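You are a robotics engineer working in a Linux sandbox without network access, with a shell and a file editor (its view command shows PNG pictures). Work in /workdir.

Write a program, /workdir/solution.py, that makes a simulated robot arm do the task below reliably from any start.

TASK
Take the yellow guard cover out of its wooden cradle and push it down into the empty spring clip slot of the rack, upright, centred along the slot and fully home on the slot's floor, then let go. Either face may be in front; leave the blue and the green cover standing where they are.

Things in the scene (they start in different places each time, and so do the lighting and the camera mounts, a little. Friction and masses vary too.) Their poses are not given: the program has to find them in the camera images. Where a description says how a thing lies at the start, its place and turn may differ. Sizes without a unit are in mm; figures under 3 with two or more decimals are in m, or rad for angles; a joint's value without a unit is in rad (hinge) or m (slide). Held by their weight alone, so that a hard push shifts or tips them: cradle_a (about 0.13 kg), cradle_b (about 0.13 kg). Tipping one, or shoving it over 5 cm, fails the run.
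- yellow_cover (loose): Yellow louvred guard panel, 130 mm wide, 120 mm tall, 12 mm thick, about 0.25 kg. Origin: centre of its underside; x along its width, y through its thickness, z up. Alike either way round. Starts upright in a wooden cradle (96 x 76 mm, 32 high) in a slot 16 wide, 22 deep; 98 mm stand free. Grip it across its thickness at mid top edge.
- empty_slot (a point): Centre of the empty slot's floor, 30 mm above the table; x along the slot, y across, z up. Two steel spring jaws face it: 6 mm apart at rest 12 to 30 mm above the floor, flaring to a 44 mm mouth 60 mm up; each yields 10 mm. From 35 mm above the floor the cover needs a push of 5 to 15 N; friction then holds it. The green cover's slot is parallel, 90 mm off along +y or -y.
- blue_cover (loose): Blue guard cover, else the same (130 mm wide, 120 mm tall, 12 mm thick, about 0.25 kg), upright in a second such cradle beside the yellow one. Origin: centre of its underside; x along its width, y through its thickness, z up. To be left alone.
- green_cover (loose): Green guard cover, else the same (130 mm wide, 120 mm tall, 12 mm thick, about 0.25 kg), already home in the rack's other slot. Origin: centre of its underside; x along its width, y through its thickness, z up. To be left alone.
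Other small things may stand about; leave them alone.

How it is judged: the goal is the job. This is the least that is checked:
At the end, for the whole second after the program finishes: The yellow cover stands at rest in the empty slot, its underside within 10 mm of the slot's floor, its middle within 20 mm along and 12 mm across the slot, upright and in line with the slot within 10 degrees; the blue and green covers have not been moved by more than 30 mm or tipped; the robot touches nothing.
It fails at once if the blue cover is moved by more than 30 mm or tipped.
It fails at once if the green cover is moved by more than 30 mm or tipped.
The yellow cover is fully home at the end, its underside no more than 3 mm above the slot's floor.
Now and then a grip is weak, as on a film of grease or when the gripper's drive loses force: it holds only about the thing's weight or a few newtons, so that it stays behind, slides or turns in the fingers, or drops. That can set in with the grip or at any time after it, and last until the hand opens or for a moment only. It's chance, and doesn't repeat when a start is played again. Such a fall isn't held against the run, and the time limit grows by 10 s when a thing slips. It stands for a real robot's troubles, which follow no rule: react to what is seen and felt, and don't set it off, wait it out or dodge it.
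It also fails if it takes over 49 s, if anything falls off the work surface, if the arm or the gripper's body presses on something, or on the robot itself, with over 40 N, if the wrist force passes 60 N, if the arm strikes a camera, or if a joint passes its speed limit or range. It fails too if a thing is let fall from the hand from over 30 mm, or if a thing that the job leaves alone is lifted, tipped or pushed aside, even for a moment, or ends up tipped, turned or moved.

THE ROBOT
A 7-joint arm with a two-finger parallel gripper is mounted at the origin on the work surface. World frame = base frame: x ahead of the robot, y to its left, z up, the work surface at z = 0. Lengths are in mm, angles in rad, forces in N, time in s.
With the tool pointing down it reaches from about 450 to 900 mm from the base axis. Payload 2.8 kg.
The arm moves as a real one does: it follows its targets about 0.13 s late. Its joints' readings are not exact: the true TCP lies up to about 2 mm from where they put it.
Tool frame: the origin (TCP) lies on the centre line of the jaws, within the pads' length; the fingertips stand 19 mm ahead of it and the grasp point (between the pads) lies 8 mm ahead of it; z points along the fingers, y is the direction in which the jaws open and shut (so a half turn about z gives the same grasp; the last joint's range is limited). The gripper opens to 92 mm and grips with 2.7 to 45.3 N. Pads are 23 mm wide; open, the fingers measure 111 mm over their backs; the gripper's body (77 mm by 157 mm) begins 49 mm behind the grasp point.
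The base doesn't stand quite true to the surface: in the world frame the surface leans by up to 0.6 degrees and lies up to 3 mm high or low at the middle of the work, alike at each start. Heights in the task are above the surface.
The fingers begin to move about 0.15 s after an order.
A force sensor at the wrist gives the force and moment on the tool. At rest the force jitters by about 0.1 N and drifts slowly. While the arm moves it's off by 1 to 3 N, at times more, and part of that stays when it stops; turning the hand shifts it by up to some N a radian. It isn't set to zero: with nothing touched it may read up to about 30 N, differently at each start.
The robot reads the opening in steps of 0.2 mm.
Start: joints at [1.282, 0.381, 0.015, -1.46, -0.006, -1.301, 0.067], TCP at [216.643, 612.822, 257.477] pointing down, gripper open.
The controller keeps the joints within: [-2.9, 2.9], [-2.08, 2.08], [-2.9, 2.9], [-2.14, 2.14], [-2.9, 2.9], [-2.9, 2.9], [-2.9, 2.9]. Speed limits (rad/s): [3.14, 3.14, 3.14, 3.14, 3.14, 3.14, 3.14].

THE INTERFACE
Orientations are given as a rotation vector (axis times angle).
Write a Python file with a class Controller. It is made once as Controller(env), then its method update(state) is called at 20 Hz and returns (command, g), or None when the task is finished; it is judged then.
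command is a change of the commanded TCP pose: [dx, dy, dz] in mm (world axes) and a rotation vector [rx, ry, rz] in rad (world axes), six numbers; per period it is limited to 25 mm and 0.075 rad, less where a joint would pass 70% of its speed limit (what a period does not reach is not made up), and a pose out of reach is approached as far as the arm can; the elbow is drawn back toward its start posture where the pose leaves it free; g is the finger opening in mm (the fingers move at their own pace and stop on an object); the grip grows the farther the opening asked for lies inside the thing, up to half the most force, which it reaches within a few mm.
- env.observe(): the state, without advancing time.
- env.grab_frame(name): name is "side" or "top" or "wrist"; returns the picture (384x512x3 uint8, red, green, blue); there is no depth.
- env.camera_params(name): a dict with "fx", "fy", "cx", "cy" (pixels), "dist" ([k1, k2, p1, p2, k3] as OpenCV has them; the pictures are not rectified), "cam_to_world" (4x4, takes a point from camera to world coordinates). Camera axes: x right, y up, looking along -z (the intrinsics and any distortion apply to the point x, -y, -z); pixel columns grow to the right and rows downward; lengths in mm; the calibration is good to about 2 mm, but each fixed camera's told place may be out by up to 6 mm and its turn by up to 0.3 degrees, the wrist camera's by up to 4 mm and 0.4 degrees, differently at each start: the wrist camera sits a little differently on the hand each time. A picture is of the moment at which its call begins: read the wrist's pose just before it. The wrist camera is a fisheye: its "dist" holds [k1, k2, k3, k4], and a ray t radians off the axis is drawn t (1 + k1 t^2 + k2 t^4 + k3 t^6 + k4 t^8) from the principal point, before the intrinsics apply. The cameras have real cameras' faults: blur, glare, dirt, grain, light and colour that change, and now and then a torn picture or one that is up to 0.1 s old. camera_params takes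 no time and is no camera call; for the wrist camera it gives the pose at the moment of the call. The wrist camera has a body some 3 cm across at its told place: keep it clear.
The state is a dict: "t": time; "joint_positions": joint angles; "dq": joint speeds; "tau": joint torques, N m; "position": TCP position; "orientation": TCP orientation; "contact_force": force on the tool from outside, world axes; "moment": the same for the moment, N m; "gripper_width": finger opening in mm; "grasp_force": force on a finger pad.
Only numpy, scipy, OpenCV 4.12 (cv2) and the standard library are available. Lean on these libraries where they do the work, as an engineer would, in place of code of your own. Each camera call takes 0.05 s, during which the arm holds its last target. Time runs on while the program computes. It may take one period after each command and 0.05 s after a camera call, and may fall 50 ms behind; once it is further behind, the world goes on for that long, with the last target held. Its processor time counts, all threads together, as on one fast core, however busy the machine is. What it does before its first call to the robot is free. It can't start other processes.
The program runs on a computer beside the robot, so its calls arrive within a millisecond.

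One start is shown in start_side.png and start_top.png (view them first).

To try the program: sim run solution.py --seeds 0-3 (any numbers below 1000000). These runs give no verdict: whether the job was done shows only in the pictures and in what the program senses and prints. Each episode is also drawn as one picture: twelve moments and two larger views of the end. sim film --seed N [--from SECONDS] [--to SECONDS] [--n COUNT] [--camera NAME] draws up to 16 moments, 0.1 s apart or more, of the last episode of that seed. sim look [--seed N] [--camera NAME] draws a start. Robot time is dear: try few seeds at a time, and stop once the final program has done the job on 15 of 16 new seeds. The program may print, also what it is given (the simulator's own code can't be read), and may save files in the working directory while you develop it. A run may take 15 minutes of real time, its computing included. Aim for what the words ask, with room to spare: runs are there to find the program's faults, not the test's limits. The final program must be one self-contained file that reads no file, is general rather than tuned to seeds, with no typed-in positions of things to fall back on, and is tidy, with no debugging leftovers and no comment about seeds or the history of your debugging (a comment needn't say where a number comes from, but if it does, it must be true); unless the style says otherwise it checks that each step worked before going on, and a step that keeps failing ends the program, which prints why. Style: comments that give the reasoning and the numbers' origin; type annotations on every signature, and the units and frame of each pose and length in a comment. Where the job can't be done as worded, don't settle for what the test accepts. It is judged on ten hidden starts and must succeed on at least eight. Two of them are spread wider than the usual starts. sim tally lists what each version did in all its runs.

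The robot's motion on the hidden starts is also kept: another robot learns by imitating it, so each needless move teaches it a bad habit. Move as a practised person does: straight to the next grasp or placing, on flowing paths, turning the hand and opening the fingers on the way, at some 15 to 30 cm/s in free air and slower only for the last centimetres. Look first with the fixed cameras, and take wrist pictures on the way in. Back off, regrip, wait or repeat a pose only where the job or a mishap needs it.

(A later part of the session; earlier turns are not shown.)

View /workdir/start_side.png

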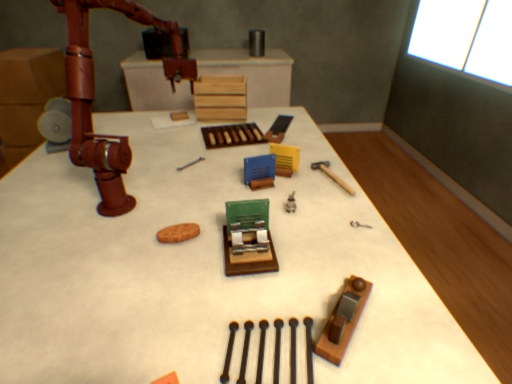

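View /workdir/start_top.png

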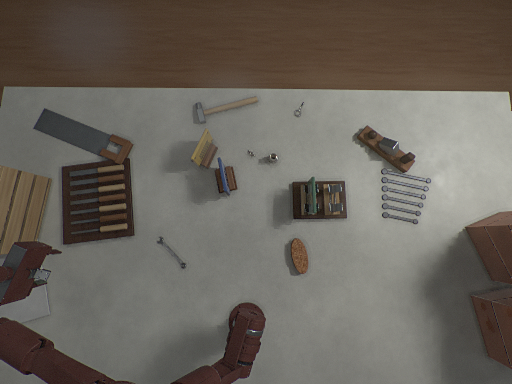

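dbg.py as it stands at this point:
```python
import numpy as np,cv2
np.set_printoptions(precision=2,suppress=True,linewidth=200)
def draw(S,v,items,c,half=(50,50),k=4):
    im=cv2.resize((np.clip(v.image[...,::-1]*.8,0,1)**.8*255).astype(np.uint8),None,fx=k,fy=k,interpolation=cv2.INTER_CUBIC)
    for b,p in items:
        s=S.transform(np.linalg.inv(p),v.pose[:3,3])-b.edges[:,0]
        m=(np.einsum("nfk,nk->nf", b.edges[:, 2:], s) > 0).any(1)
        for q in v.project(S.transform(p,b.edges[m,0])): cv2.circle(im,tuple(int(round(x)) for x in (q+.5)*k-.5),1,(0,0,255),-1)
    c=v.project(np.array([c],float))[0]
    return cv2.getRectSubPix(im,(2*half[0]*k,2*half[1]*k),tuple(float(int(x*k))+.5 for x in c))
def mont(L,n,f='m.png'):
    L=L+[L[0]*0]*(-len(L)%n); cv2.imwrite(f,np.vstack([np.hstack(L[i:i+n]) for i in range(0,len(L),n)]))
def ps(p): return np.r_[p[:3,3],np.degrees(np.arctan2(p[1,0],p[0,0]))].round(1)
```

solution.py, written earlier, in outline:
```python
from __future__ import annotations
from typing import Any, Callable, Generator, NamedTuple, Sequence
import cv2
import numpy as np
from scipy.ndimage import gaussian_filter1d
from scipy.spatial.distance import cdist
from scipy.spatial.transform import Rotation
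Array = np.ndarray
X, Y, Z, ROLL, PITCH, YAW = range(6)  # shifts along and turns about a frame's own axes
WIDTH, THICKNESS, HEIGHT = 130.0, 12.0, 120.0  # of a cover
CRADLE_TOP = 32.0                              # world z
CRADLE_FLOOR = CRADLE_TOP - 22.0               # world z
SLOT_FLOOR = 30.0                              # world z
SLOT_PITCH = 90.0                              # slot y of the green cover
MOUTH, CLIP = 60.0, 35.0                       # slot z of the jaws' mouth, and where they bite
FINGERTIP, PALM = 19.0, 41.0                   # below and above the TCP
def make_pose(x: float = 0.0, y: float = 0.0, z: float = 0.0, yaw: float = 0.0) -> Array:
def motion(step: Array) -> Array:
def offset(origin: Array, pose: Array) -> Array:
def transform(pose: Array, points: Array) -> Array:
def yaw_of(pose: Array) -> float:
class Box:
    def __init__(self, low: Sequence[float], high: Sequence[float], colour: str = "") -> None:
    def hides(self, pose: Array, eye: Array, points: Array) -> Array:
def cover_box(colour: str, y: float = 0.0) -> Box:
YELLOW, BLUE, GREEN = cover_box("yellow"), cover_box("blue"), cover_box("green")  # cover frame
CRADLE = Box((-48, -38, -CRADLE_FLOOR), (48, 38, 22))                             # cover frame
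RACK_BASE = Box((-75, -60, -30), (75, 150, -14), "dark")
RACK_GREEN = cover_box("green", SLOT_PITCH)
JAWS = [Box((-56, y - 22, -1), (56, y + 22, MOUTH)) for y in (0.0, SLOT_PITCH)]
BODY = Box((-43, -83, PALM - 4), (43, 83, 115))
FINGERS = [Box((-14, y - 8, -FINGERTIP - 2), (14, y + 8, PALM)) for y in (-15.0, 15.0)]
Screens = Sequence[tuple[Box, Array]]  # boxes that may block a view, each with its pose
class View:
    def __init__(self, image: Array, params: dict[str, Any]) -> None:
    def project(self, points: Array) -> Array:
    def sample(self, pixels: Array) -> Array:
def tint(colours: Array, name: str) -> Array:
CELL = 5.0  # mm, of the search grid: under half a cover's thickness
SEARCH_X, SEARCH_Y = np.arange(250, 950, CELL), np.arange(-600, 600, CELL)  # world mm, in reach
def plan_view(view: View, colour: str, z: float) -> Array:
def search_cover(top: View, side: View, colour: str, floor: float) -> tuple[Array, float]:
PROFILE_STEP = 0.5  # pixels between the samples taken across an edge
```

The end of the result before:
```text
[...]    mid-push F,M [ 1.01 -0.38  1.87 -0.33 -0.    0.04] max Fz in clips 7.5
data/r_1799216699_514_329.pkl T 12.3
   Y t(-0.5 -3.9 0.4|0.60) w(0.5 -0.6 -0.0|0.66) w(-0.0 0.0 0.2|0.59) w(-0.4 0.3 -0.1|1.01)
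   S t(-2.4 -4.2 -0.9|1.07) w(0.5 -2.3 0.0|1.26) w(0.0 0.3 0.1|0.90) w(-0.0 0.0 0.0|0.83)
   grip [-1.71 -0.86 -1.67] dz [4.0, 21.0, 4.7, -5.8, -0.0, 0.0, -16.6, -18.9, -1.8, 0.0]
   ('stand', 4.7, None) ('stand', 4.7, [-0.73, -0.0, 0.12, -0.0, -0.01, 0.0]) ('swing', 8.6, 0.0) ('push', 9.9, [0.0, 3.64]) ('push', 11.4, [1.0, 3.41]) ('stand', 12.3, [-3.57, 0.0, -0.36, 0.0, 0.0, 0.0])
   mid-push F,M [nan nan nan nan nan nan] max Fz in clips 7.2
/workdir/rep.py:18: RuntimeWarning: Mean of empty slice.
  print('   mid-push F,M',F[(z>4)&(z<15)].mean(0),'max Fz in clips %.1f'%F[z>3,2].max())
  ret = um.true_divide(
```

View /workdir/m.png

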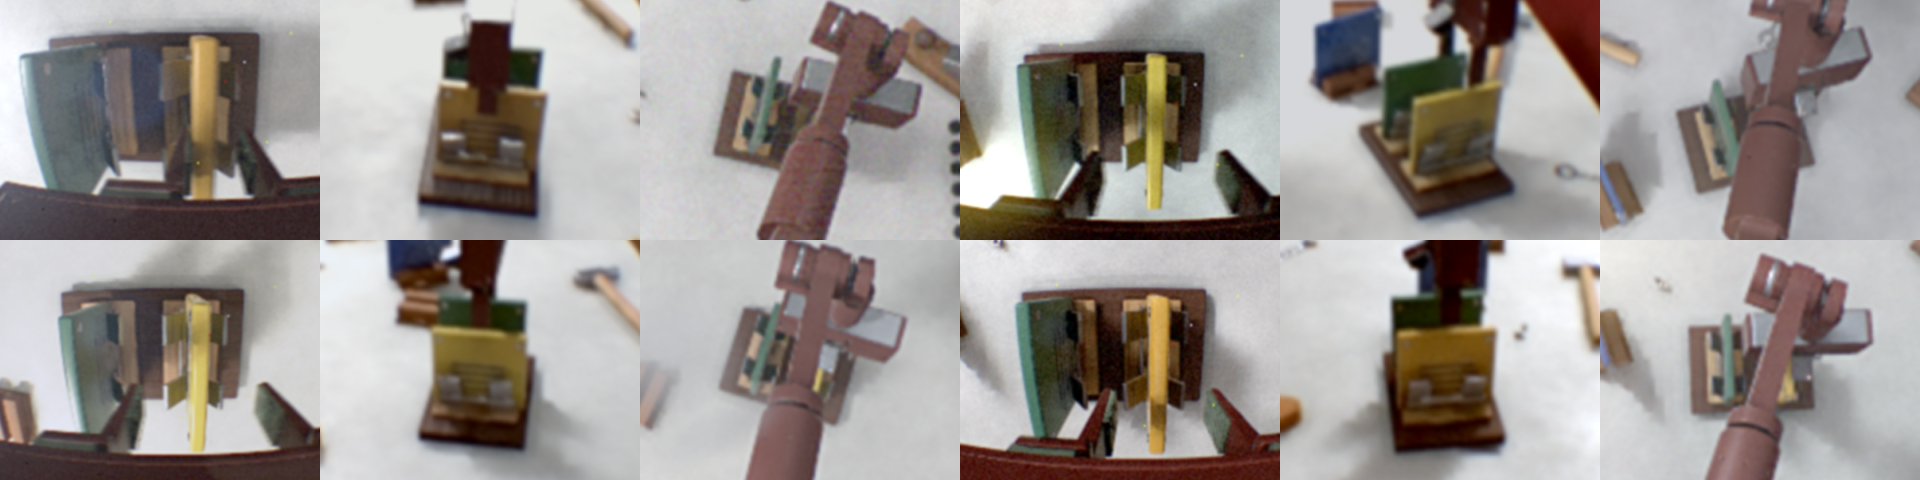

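```bash
cd /workdir; cat > t4.py <<'E'
import solution as S,pickle,glob,sys
from solution import *
from dbg import *
L=[];M=[]
for f in sorted(glob.glob('data/r_*'))[-4:]:
    d=pickle.load(open(f,'rb'));k=0;m=0
    for i,b,p,sp,scr,r in d['fits']:
        q=d['pics'][i];v=View(q[4],q[3])
        if q[0]=='wrist' and Z in sp and k<9:
            k+=1;L.append(draw(S,v,[(YELLOW,r[0])],transform(r[0],np.array([25,0,120.])),(26,55),4))
        if q[0]=='side' and m<4:
            m+=1;B=Box(*b[0]);M.append(draw(S,v,[(B,r[0])],transform(r[0],(B.low+B.high)/2),(40,40),5))
    M+=[M[0]*0]*(4-m)
mont(L,9);mont(M,4,'m2.png')
for st,t,o,ph in d['log'][60:92]: print('%.2f'%st['t'],st['position'],t[:3,3],st['contact_force'],st['moment'],st['gripper_width'],st['grasp_force'],ph)
E
python3 t4.py
```

View /workdir/m.png

View /workdir/m2.png

```text
3.50 [636.61 329.54 113.76] [635.9  329.72 112.  ] [ 4.22 -1.82  0.17] [-0.04 -0.07 -0.01] 44.492 0.0 grasp
3.55 [636.64 329.38 113.15] [635.9  329.72 112.  ] [ 4.17 -1.2   0.66] [-0.04 -0.07 -0.01] 34.10399999999999 0.0 grasp
3.60 [636.6  329.27 112.52] [635.9  329.72 112.  ] [ 3.97 -1.49  0.37] [-0.03 -0.07 -0.  ] 22.148 0.0 grasp
3.65 [636.59 329.33 112.07] [636.59 329.33 113.  ] [ 4.44 -1.45  3.27] [-0.07 -0.05 -0.  ] 11.956 22.56452590227127 carry
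3.75 [636.56 329.24 112.06] [636.59 329.33 115.58] [ 4.47 -1.09 -0.77] [ 0.05 -0.13  0.  ] 11.956 22.539612650871277 carry
3.80 [636.43 329.16 112.1 ] [636.59 329.33 119.94] [ 4.59 -1.39 -2.28] [-0.01 -0.1  -0.01] 11.956 22.538482546806335 carry
3.85 [636.2  329.17 112.77] [636.59 329.33 126.07] [ 4.09 -1.82 -2.62] [-0.01 -0.08  0.01] 11.956 22.64999359846115 carry
3.90 [635.68 328.91 114.55] [636.59 329.33 133.94] [ 4.92 -1.24 -2.22] [ 0.02 -0.11 -0.01] 11.956 22.650001645088196 carry
3.95 [634.75 328.47 117.57] [636.59 329.33 143.57] [ 4.78 -1.4  -2.66] [ 0.04 -0.08  0.  ] 11.956 22.649667263031006 carry
4.00 [634.33 328.37 122.69] [636.59 329.31 161.28] [ 4.73 -2.42 -2.29] [ 0.05 -0.07  0.  ] 11.956 22.649973928928375 carry
4.05 [634.46 328.52 130.22] [636.24 327.82 180.7 ] [ 4.15 -2.33 -2.33] [-0.04 -0.06 -0.  ] 11.956 22.650071382522583 carry
4.15 [635.28 328.68 151.51] [635.66 325.29 193.44] [ 5.48 -1.98 -2.51] [-0.04 -0.06 -0.  ] 10.975999999999999 22.448656490717404 carry
4.20 [635.78 328.72 162.17] [635.66 325.29 160.17] [ 7.5  -1.07 -1.17] [-0.01 -0.08  0.  ] 3.92 0.0 carry
4.25 [635.62 328.13 174.7 ] [635.66 325.29 160.17] [ 4.89 -2.59  1.31] [-0.02 -0.05  0.  ] 1.3719999999999999 0.0 carry
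4.30 [636.13 327.74 181.98] [635.66 325.29 160.17] [ 4.79 -1.45  4.31] [-0.02 -0.06 -0.  ] 0.392 0.0 carry
4.35 [636.56 327.39 179.82] [635.66 325.29 160.17] [ 4.13 -2.57 -0.9 ] [-0.03 -0.06 -0.01] 0.392 0.0 carry
4.40 [636.85 326.9  177.22] [635.66 325.29 160.17] [ 4.77 -1.7   0.43] [-0.04 -0.07 -0.01] 6.076 0.0 carry
4.45 [636.69 326.12 175.49] [635.66 325.29 160.17] [ 3.9  -1.71  0.72] [-0.04 -0.06 -0.  ] 16.267999999999997 0.0 carry
4.50 [636.67 325.53 174.23] [635.66 325.29 160.17] [ 4.05 -1.45  0.21] [-0.03 -0.06  0.  ] 28.224 0.0 carry
4.55 [636.74 325.01 173.33] [635.66 325.29 160.17] [ 4.32 -1.21  0.44] [-0.04 -0.06 -0.  ] 40.768 0.0 carry
4.60 [636.82 324.56 172.65] [635.65 325.37 159.3 ] [ 4.43 -1.69  0.58] [-0.04 -0.07 -0.  ] 53.508 0.0 grasp
4.80 [636.67 324.06 171.12] [635.62 325.62 156.68] [ 4.21 -1.48 -0.28] [-0.03 -0.06  0.  ] 69.77600000000001 0.0 grasp
4.85 [636.51 324.4  170.73] [635.58 326.02 152.33] [ 4.08 -0.93 -0.1 ] [-0.03 -0.07 -0.  ] 69.972 0.0 grasp
4.90 [636.43 324.8  169.77] [635.52 326.56 146.51] [ 3.82 -1.12  0.39] [-0.04 -0.06  0.  ] 69.972 0.0 grasp
4.95 [636.34 325.25 167.62] [635.46 327.08 140.92] [ 3.25 -1.3   0.53] [-0.04 -0.06 -0.  ] 69.972 0.0 grasp
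5.00 [636.23 325.78 164.02] [635.41 327.55 135.83] [ 4.38 -1.94  0.05] [-0.03 -0.07 -0.01] 69.972 0.0 grasp
5.05 [635.98 326.3  159.17] [635.37 327.98 131.19] [ 4.8  -2.25 -0.22] [-0.04 -0.06 -0.  ] 69.972 0.0 grasp
5.10 [635.71 326.8  153.84] [635.32 328.4  126.71] [ 4.25 -2.85  0.11] [-0.04 -0.07 -0.01] 69.972 0.0 grasp
5.15 [635.49 327.29 148.6 ] [635.28 328.81 122.23] [ 4.79 -1.61  0.35] [-0.03 -0.06 -0.  ] 69.972 0.0 grasp
5.20 [635.39 327.74 143.71] [635.23 329.23 117.76] [ 3.99 -1.97 -0.1 ] [-0.04 -0.06  0.  ] 69.972 0.0 grasp
5.25 [635.36 328.17 139.05] [635.19 329.56 114.17] [ 4.92 -2.97  0.58] [-0.03 -0.06 -0.01] 69.972 0.0 grasp
5.30 [635.34 328.56 134.56] [635.18 329.72 112.49] [ 5.01 -1.68 -0.6 ] [-0.03 -0.06 -0.  ] 69.972 0.0 grasp
```

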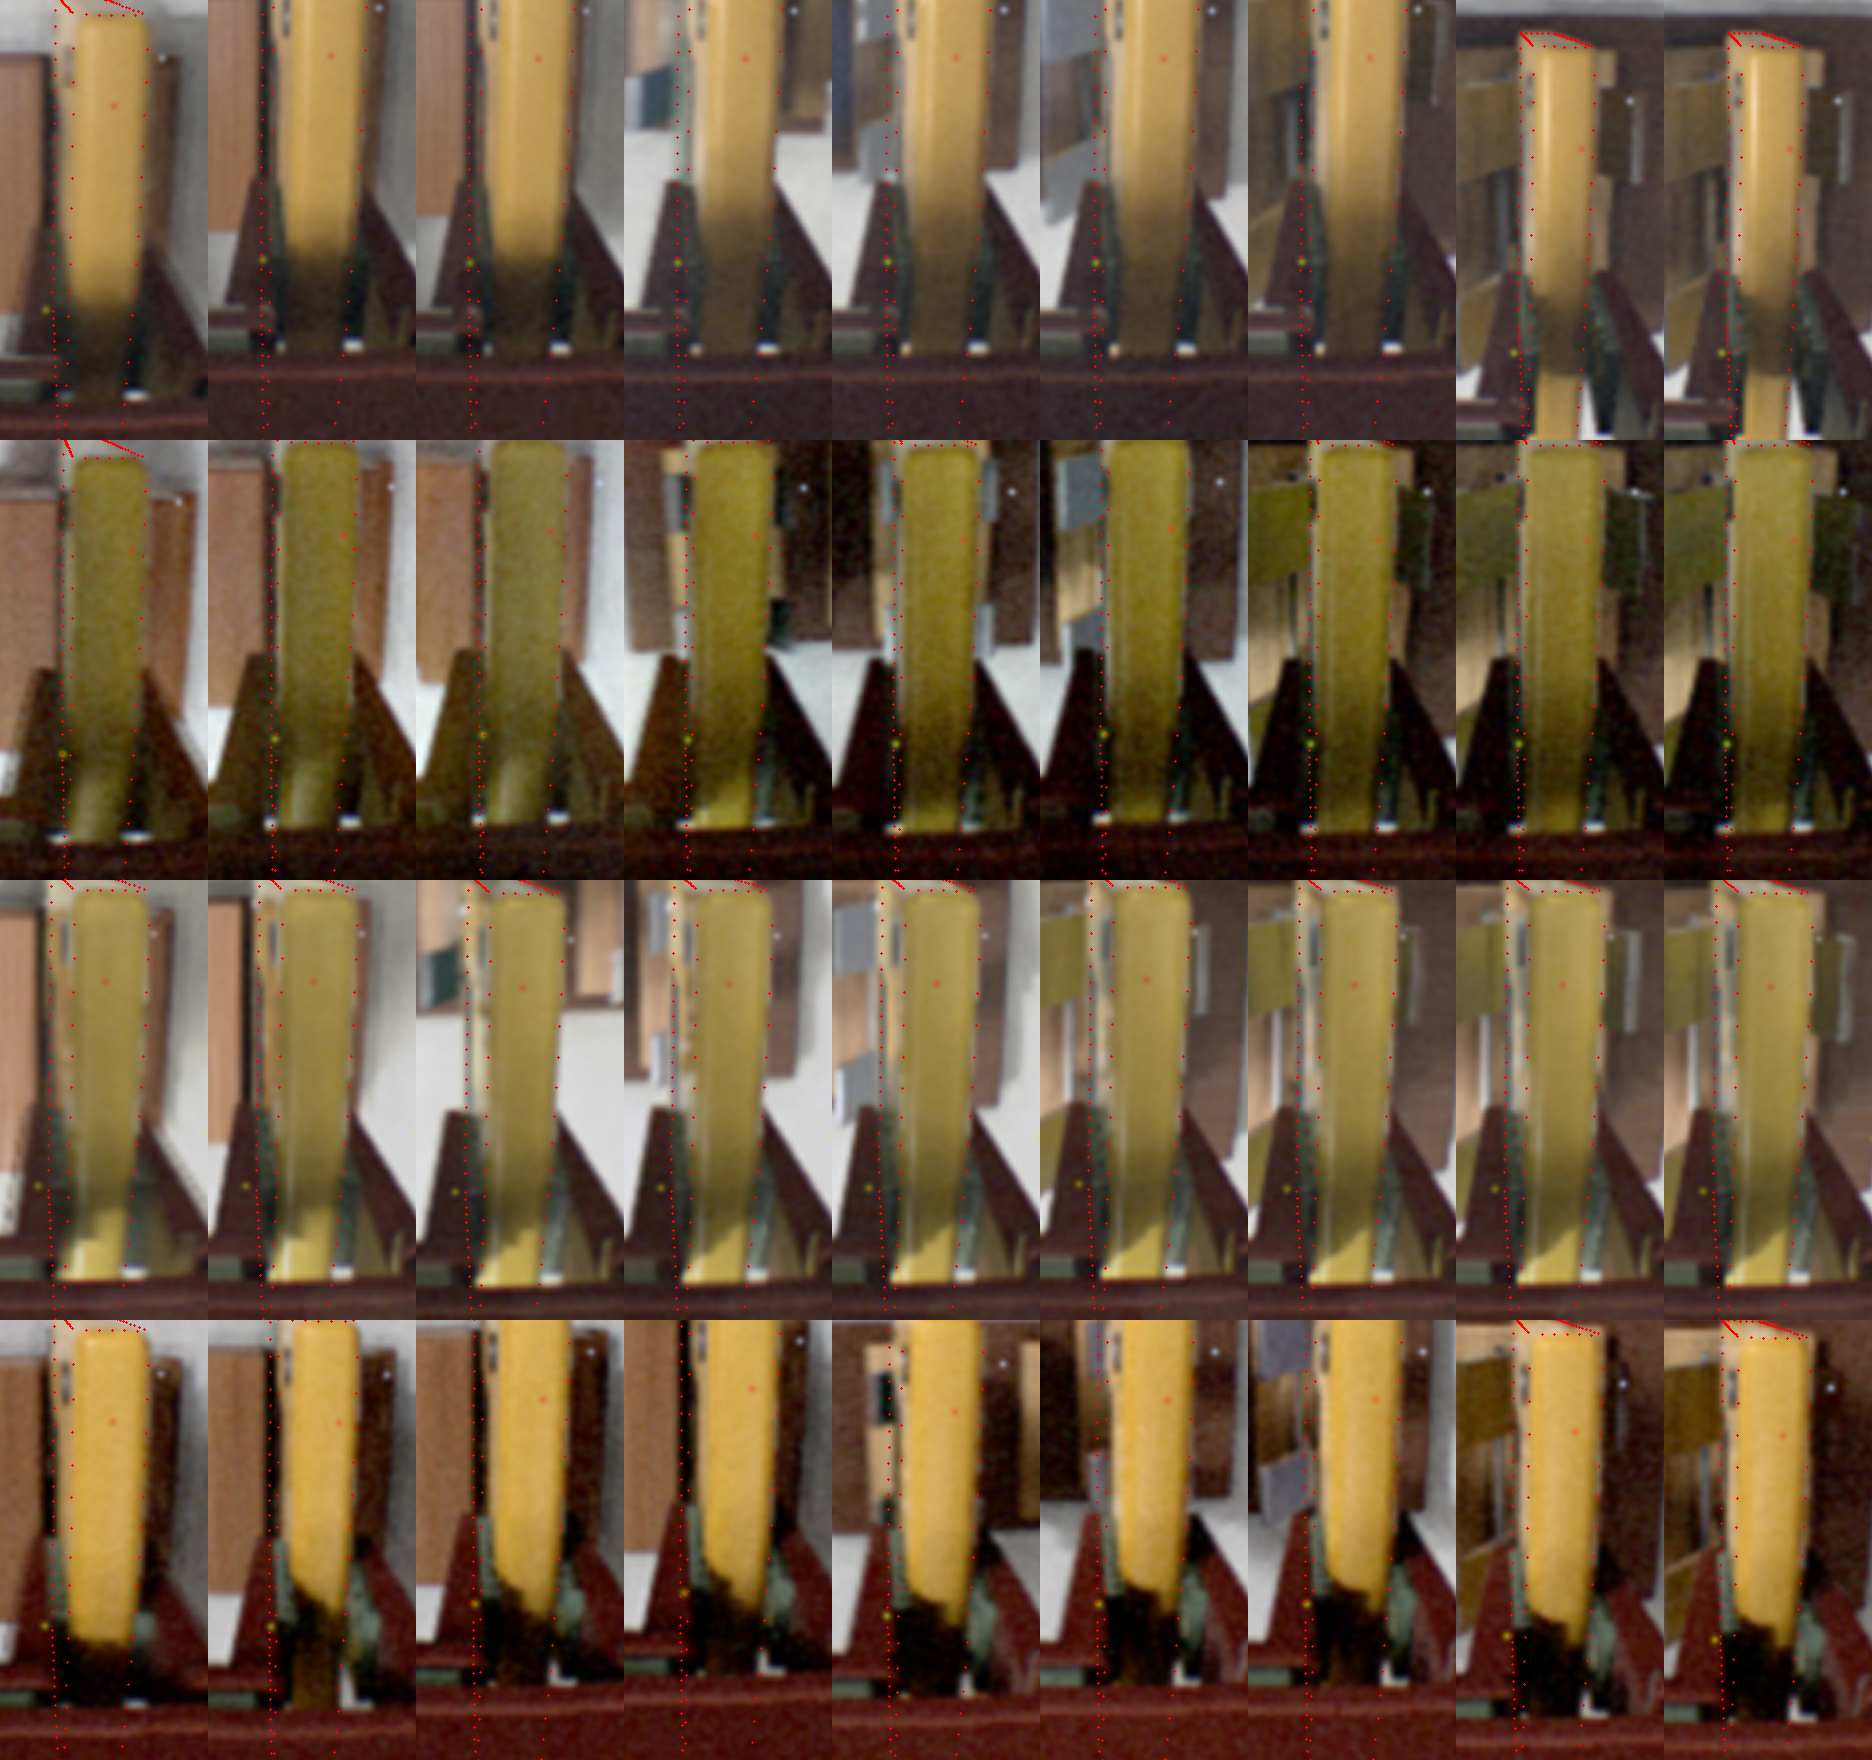

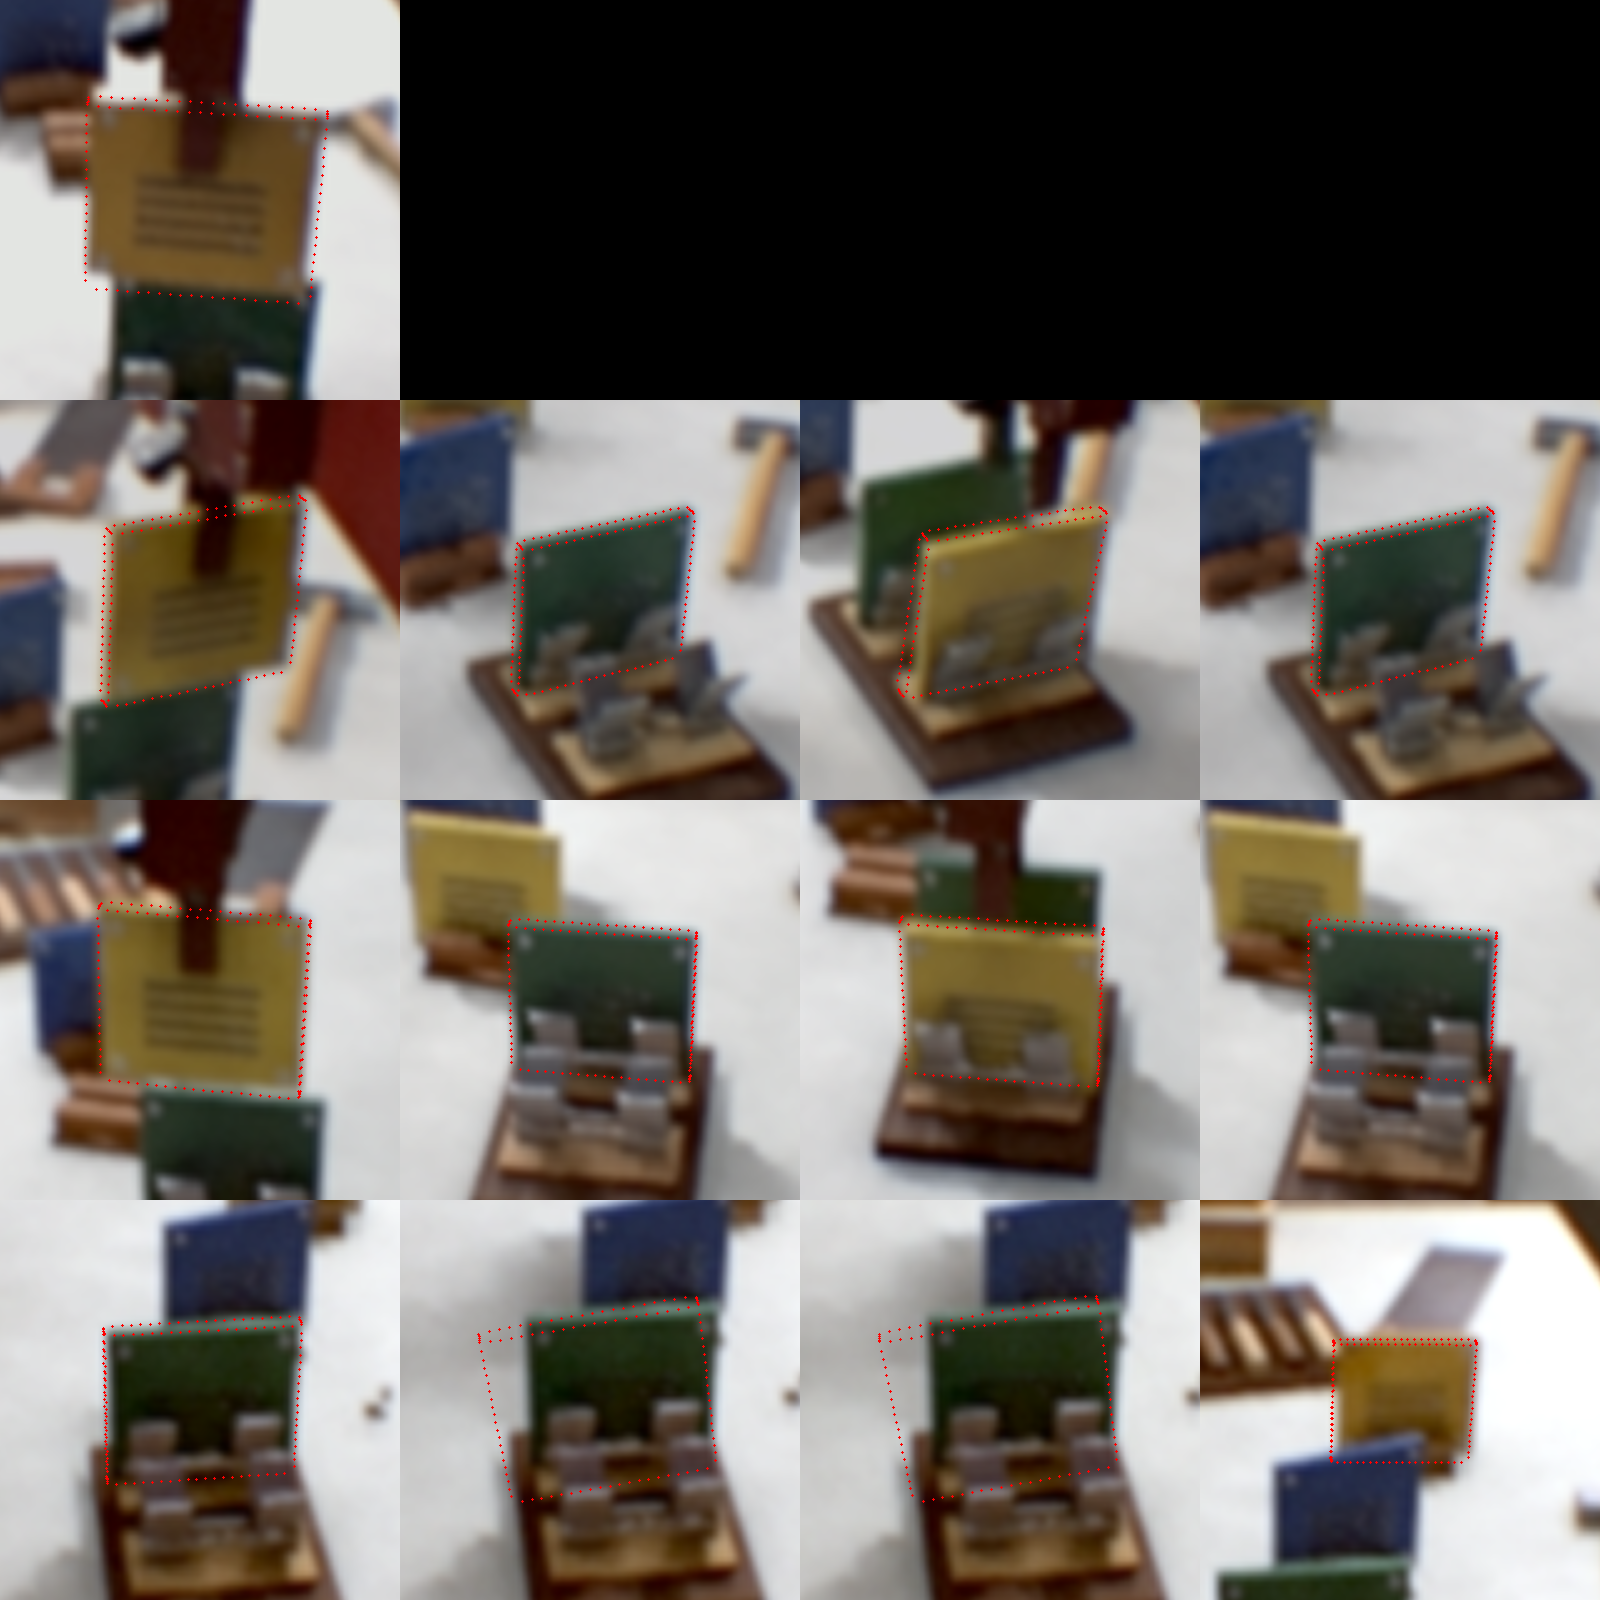

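```bash
cd /workdir; cat > t5.py <<'E'
import solution as S,pickle,glob,sys
from solution import *
from dbg import *
def hand(st): return motion(np.r_[st['position'],st['orientation']])@np.diag([1,-1,-1,1.])
L=[]
def far(v,h,g):
    ys=np.arange(0,16,.25)
    P=np.stack(np.meshgrid(np.linspace(20,52,17),-ys,[HEIGHT],indexing='ij'),-1)[:,:,0]
    c=v.sample(v.project(transform(h@g,P)))
    c=np.sqrt(c+.02);ref=c[:,:8].mean(1,keepdims=True)
    dd=np.linalg.norm(c-ref,axis=2);p=np.median(dd,0)
    gr=gaussian_filter1d(np.minimum(p,.25),2,order=1)
    return ys[gr.argmax()]
for f in sorted(glob.glob('data/r_*'))[-4:]:
    d=pickle.load(open(f,'rb'));g=None;A=[];B=[];C=[]
    for q in d['pics']:
        if q[0]=='wrist' and abs(q[2]['gripper_width']-12)<2:
            v=View(q[4],q[3]);h=hand(q[2])
            if g is None: g=np.linalg.inv(h)@fit(v,[YELLOW],h@GRIP,{X:14,Y:6},[(BODY,h)])[0];print(g[:3,3])
            p,s=fit(v,[YELLOW],h@g,{X:14,Z:28},[(BODY,h)]);A.append(offset(h@g,p)[2]);B.append(q[2]['t']);C.append(far(v,h,g))
    print(np.array([B,A,C]))
    for i,b,p,sp,scr,r in d['fits']:
        q=d['pics'][i]
        if q[0]=='wrist' and YAW in sp: L.append(draw(S,View(q[4],q[3]),[(Box(*x),r[0]) for x in b],r[0][:3,3]+[0,0,60],(55,60),3))
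mont(L,6)
E
python3 t5.py
```

View /workdir/m.png

```text
[  -1.71   -0.36 -102.  ]
[[  3.84   4.24   4.34   6.14   6.64   6.84   7.64   8.89   8.99   9.99  10.09  11.14  11.24  12.29  12.39]
 [  0.     1.75   1.75   2.33   1.75   0.     2.33 -27.   -24.67 -25.25 -22.33 -20.   -20.   -20.67 -18.33]
 [  5.     5.     5.     5.     5.     5.     4.75   1.75   1.75   1.75   1.75   1.75   1.75   2.5    2.5 ]]
[  -1.42    3.07 -102.  ]
[[ 3.52  3.92  4.03  5.92  6.42  6.62  7.47  7.67  7.88  8.88  8.97 10.07 10.18 11.28 11.38 12.62 12.72]
 [ 2.33  2.33  4.    4.    3.42  6.92  5.75  4.    4.   -4.   -4.   -2.25 -4.   -1.67 -2.33  0.    0.  ]
 [14.   11.5  10.25  6.5   6.5   6.5   6.75  6.5   6.5   5.25  5.25  5.25  5.25  5.25  5.5   5.5   5.5 ]]
[  -1.71   -1.71 -102.  ]
[[  3.88   4.28   5.47   5.97   6.17   7.03   7.17   7.38   7.58  10.32  10.43  13.22  13.32  16.12  16.23  19.02  19.12]
 [  0.     0.    -0.58   0.     0.    -0.    -2.33  -0.    -2.33 -10.33 -10.33 -10.33  -8.58  -8.    -8.    -8.    -8.  ]
 [  6.5    6.     5.25   6.     6.     5.75   5.75   5.75   6.25   4.75   4.5    4.75   4.75   4.75   4.75   4.75   4.75]]
[  -1.42   -0.86 -102.  ]
[[  3.65   4.05   5.85   6.25   8.35   8.8    9.     9.85   9.95  11.    11.1 ]
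 [  0.   -20.   -12.   -12.   -12.   -12.   -14.33 -12.   -12.    -9.75  -8.  ]
 [  4.25   1.75   2.75   2.75   2.5    2.5    2.75   2.75   2.75   3.     3.  ]]
```

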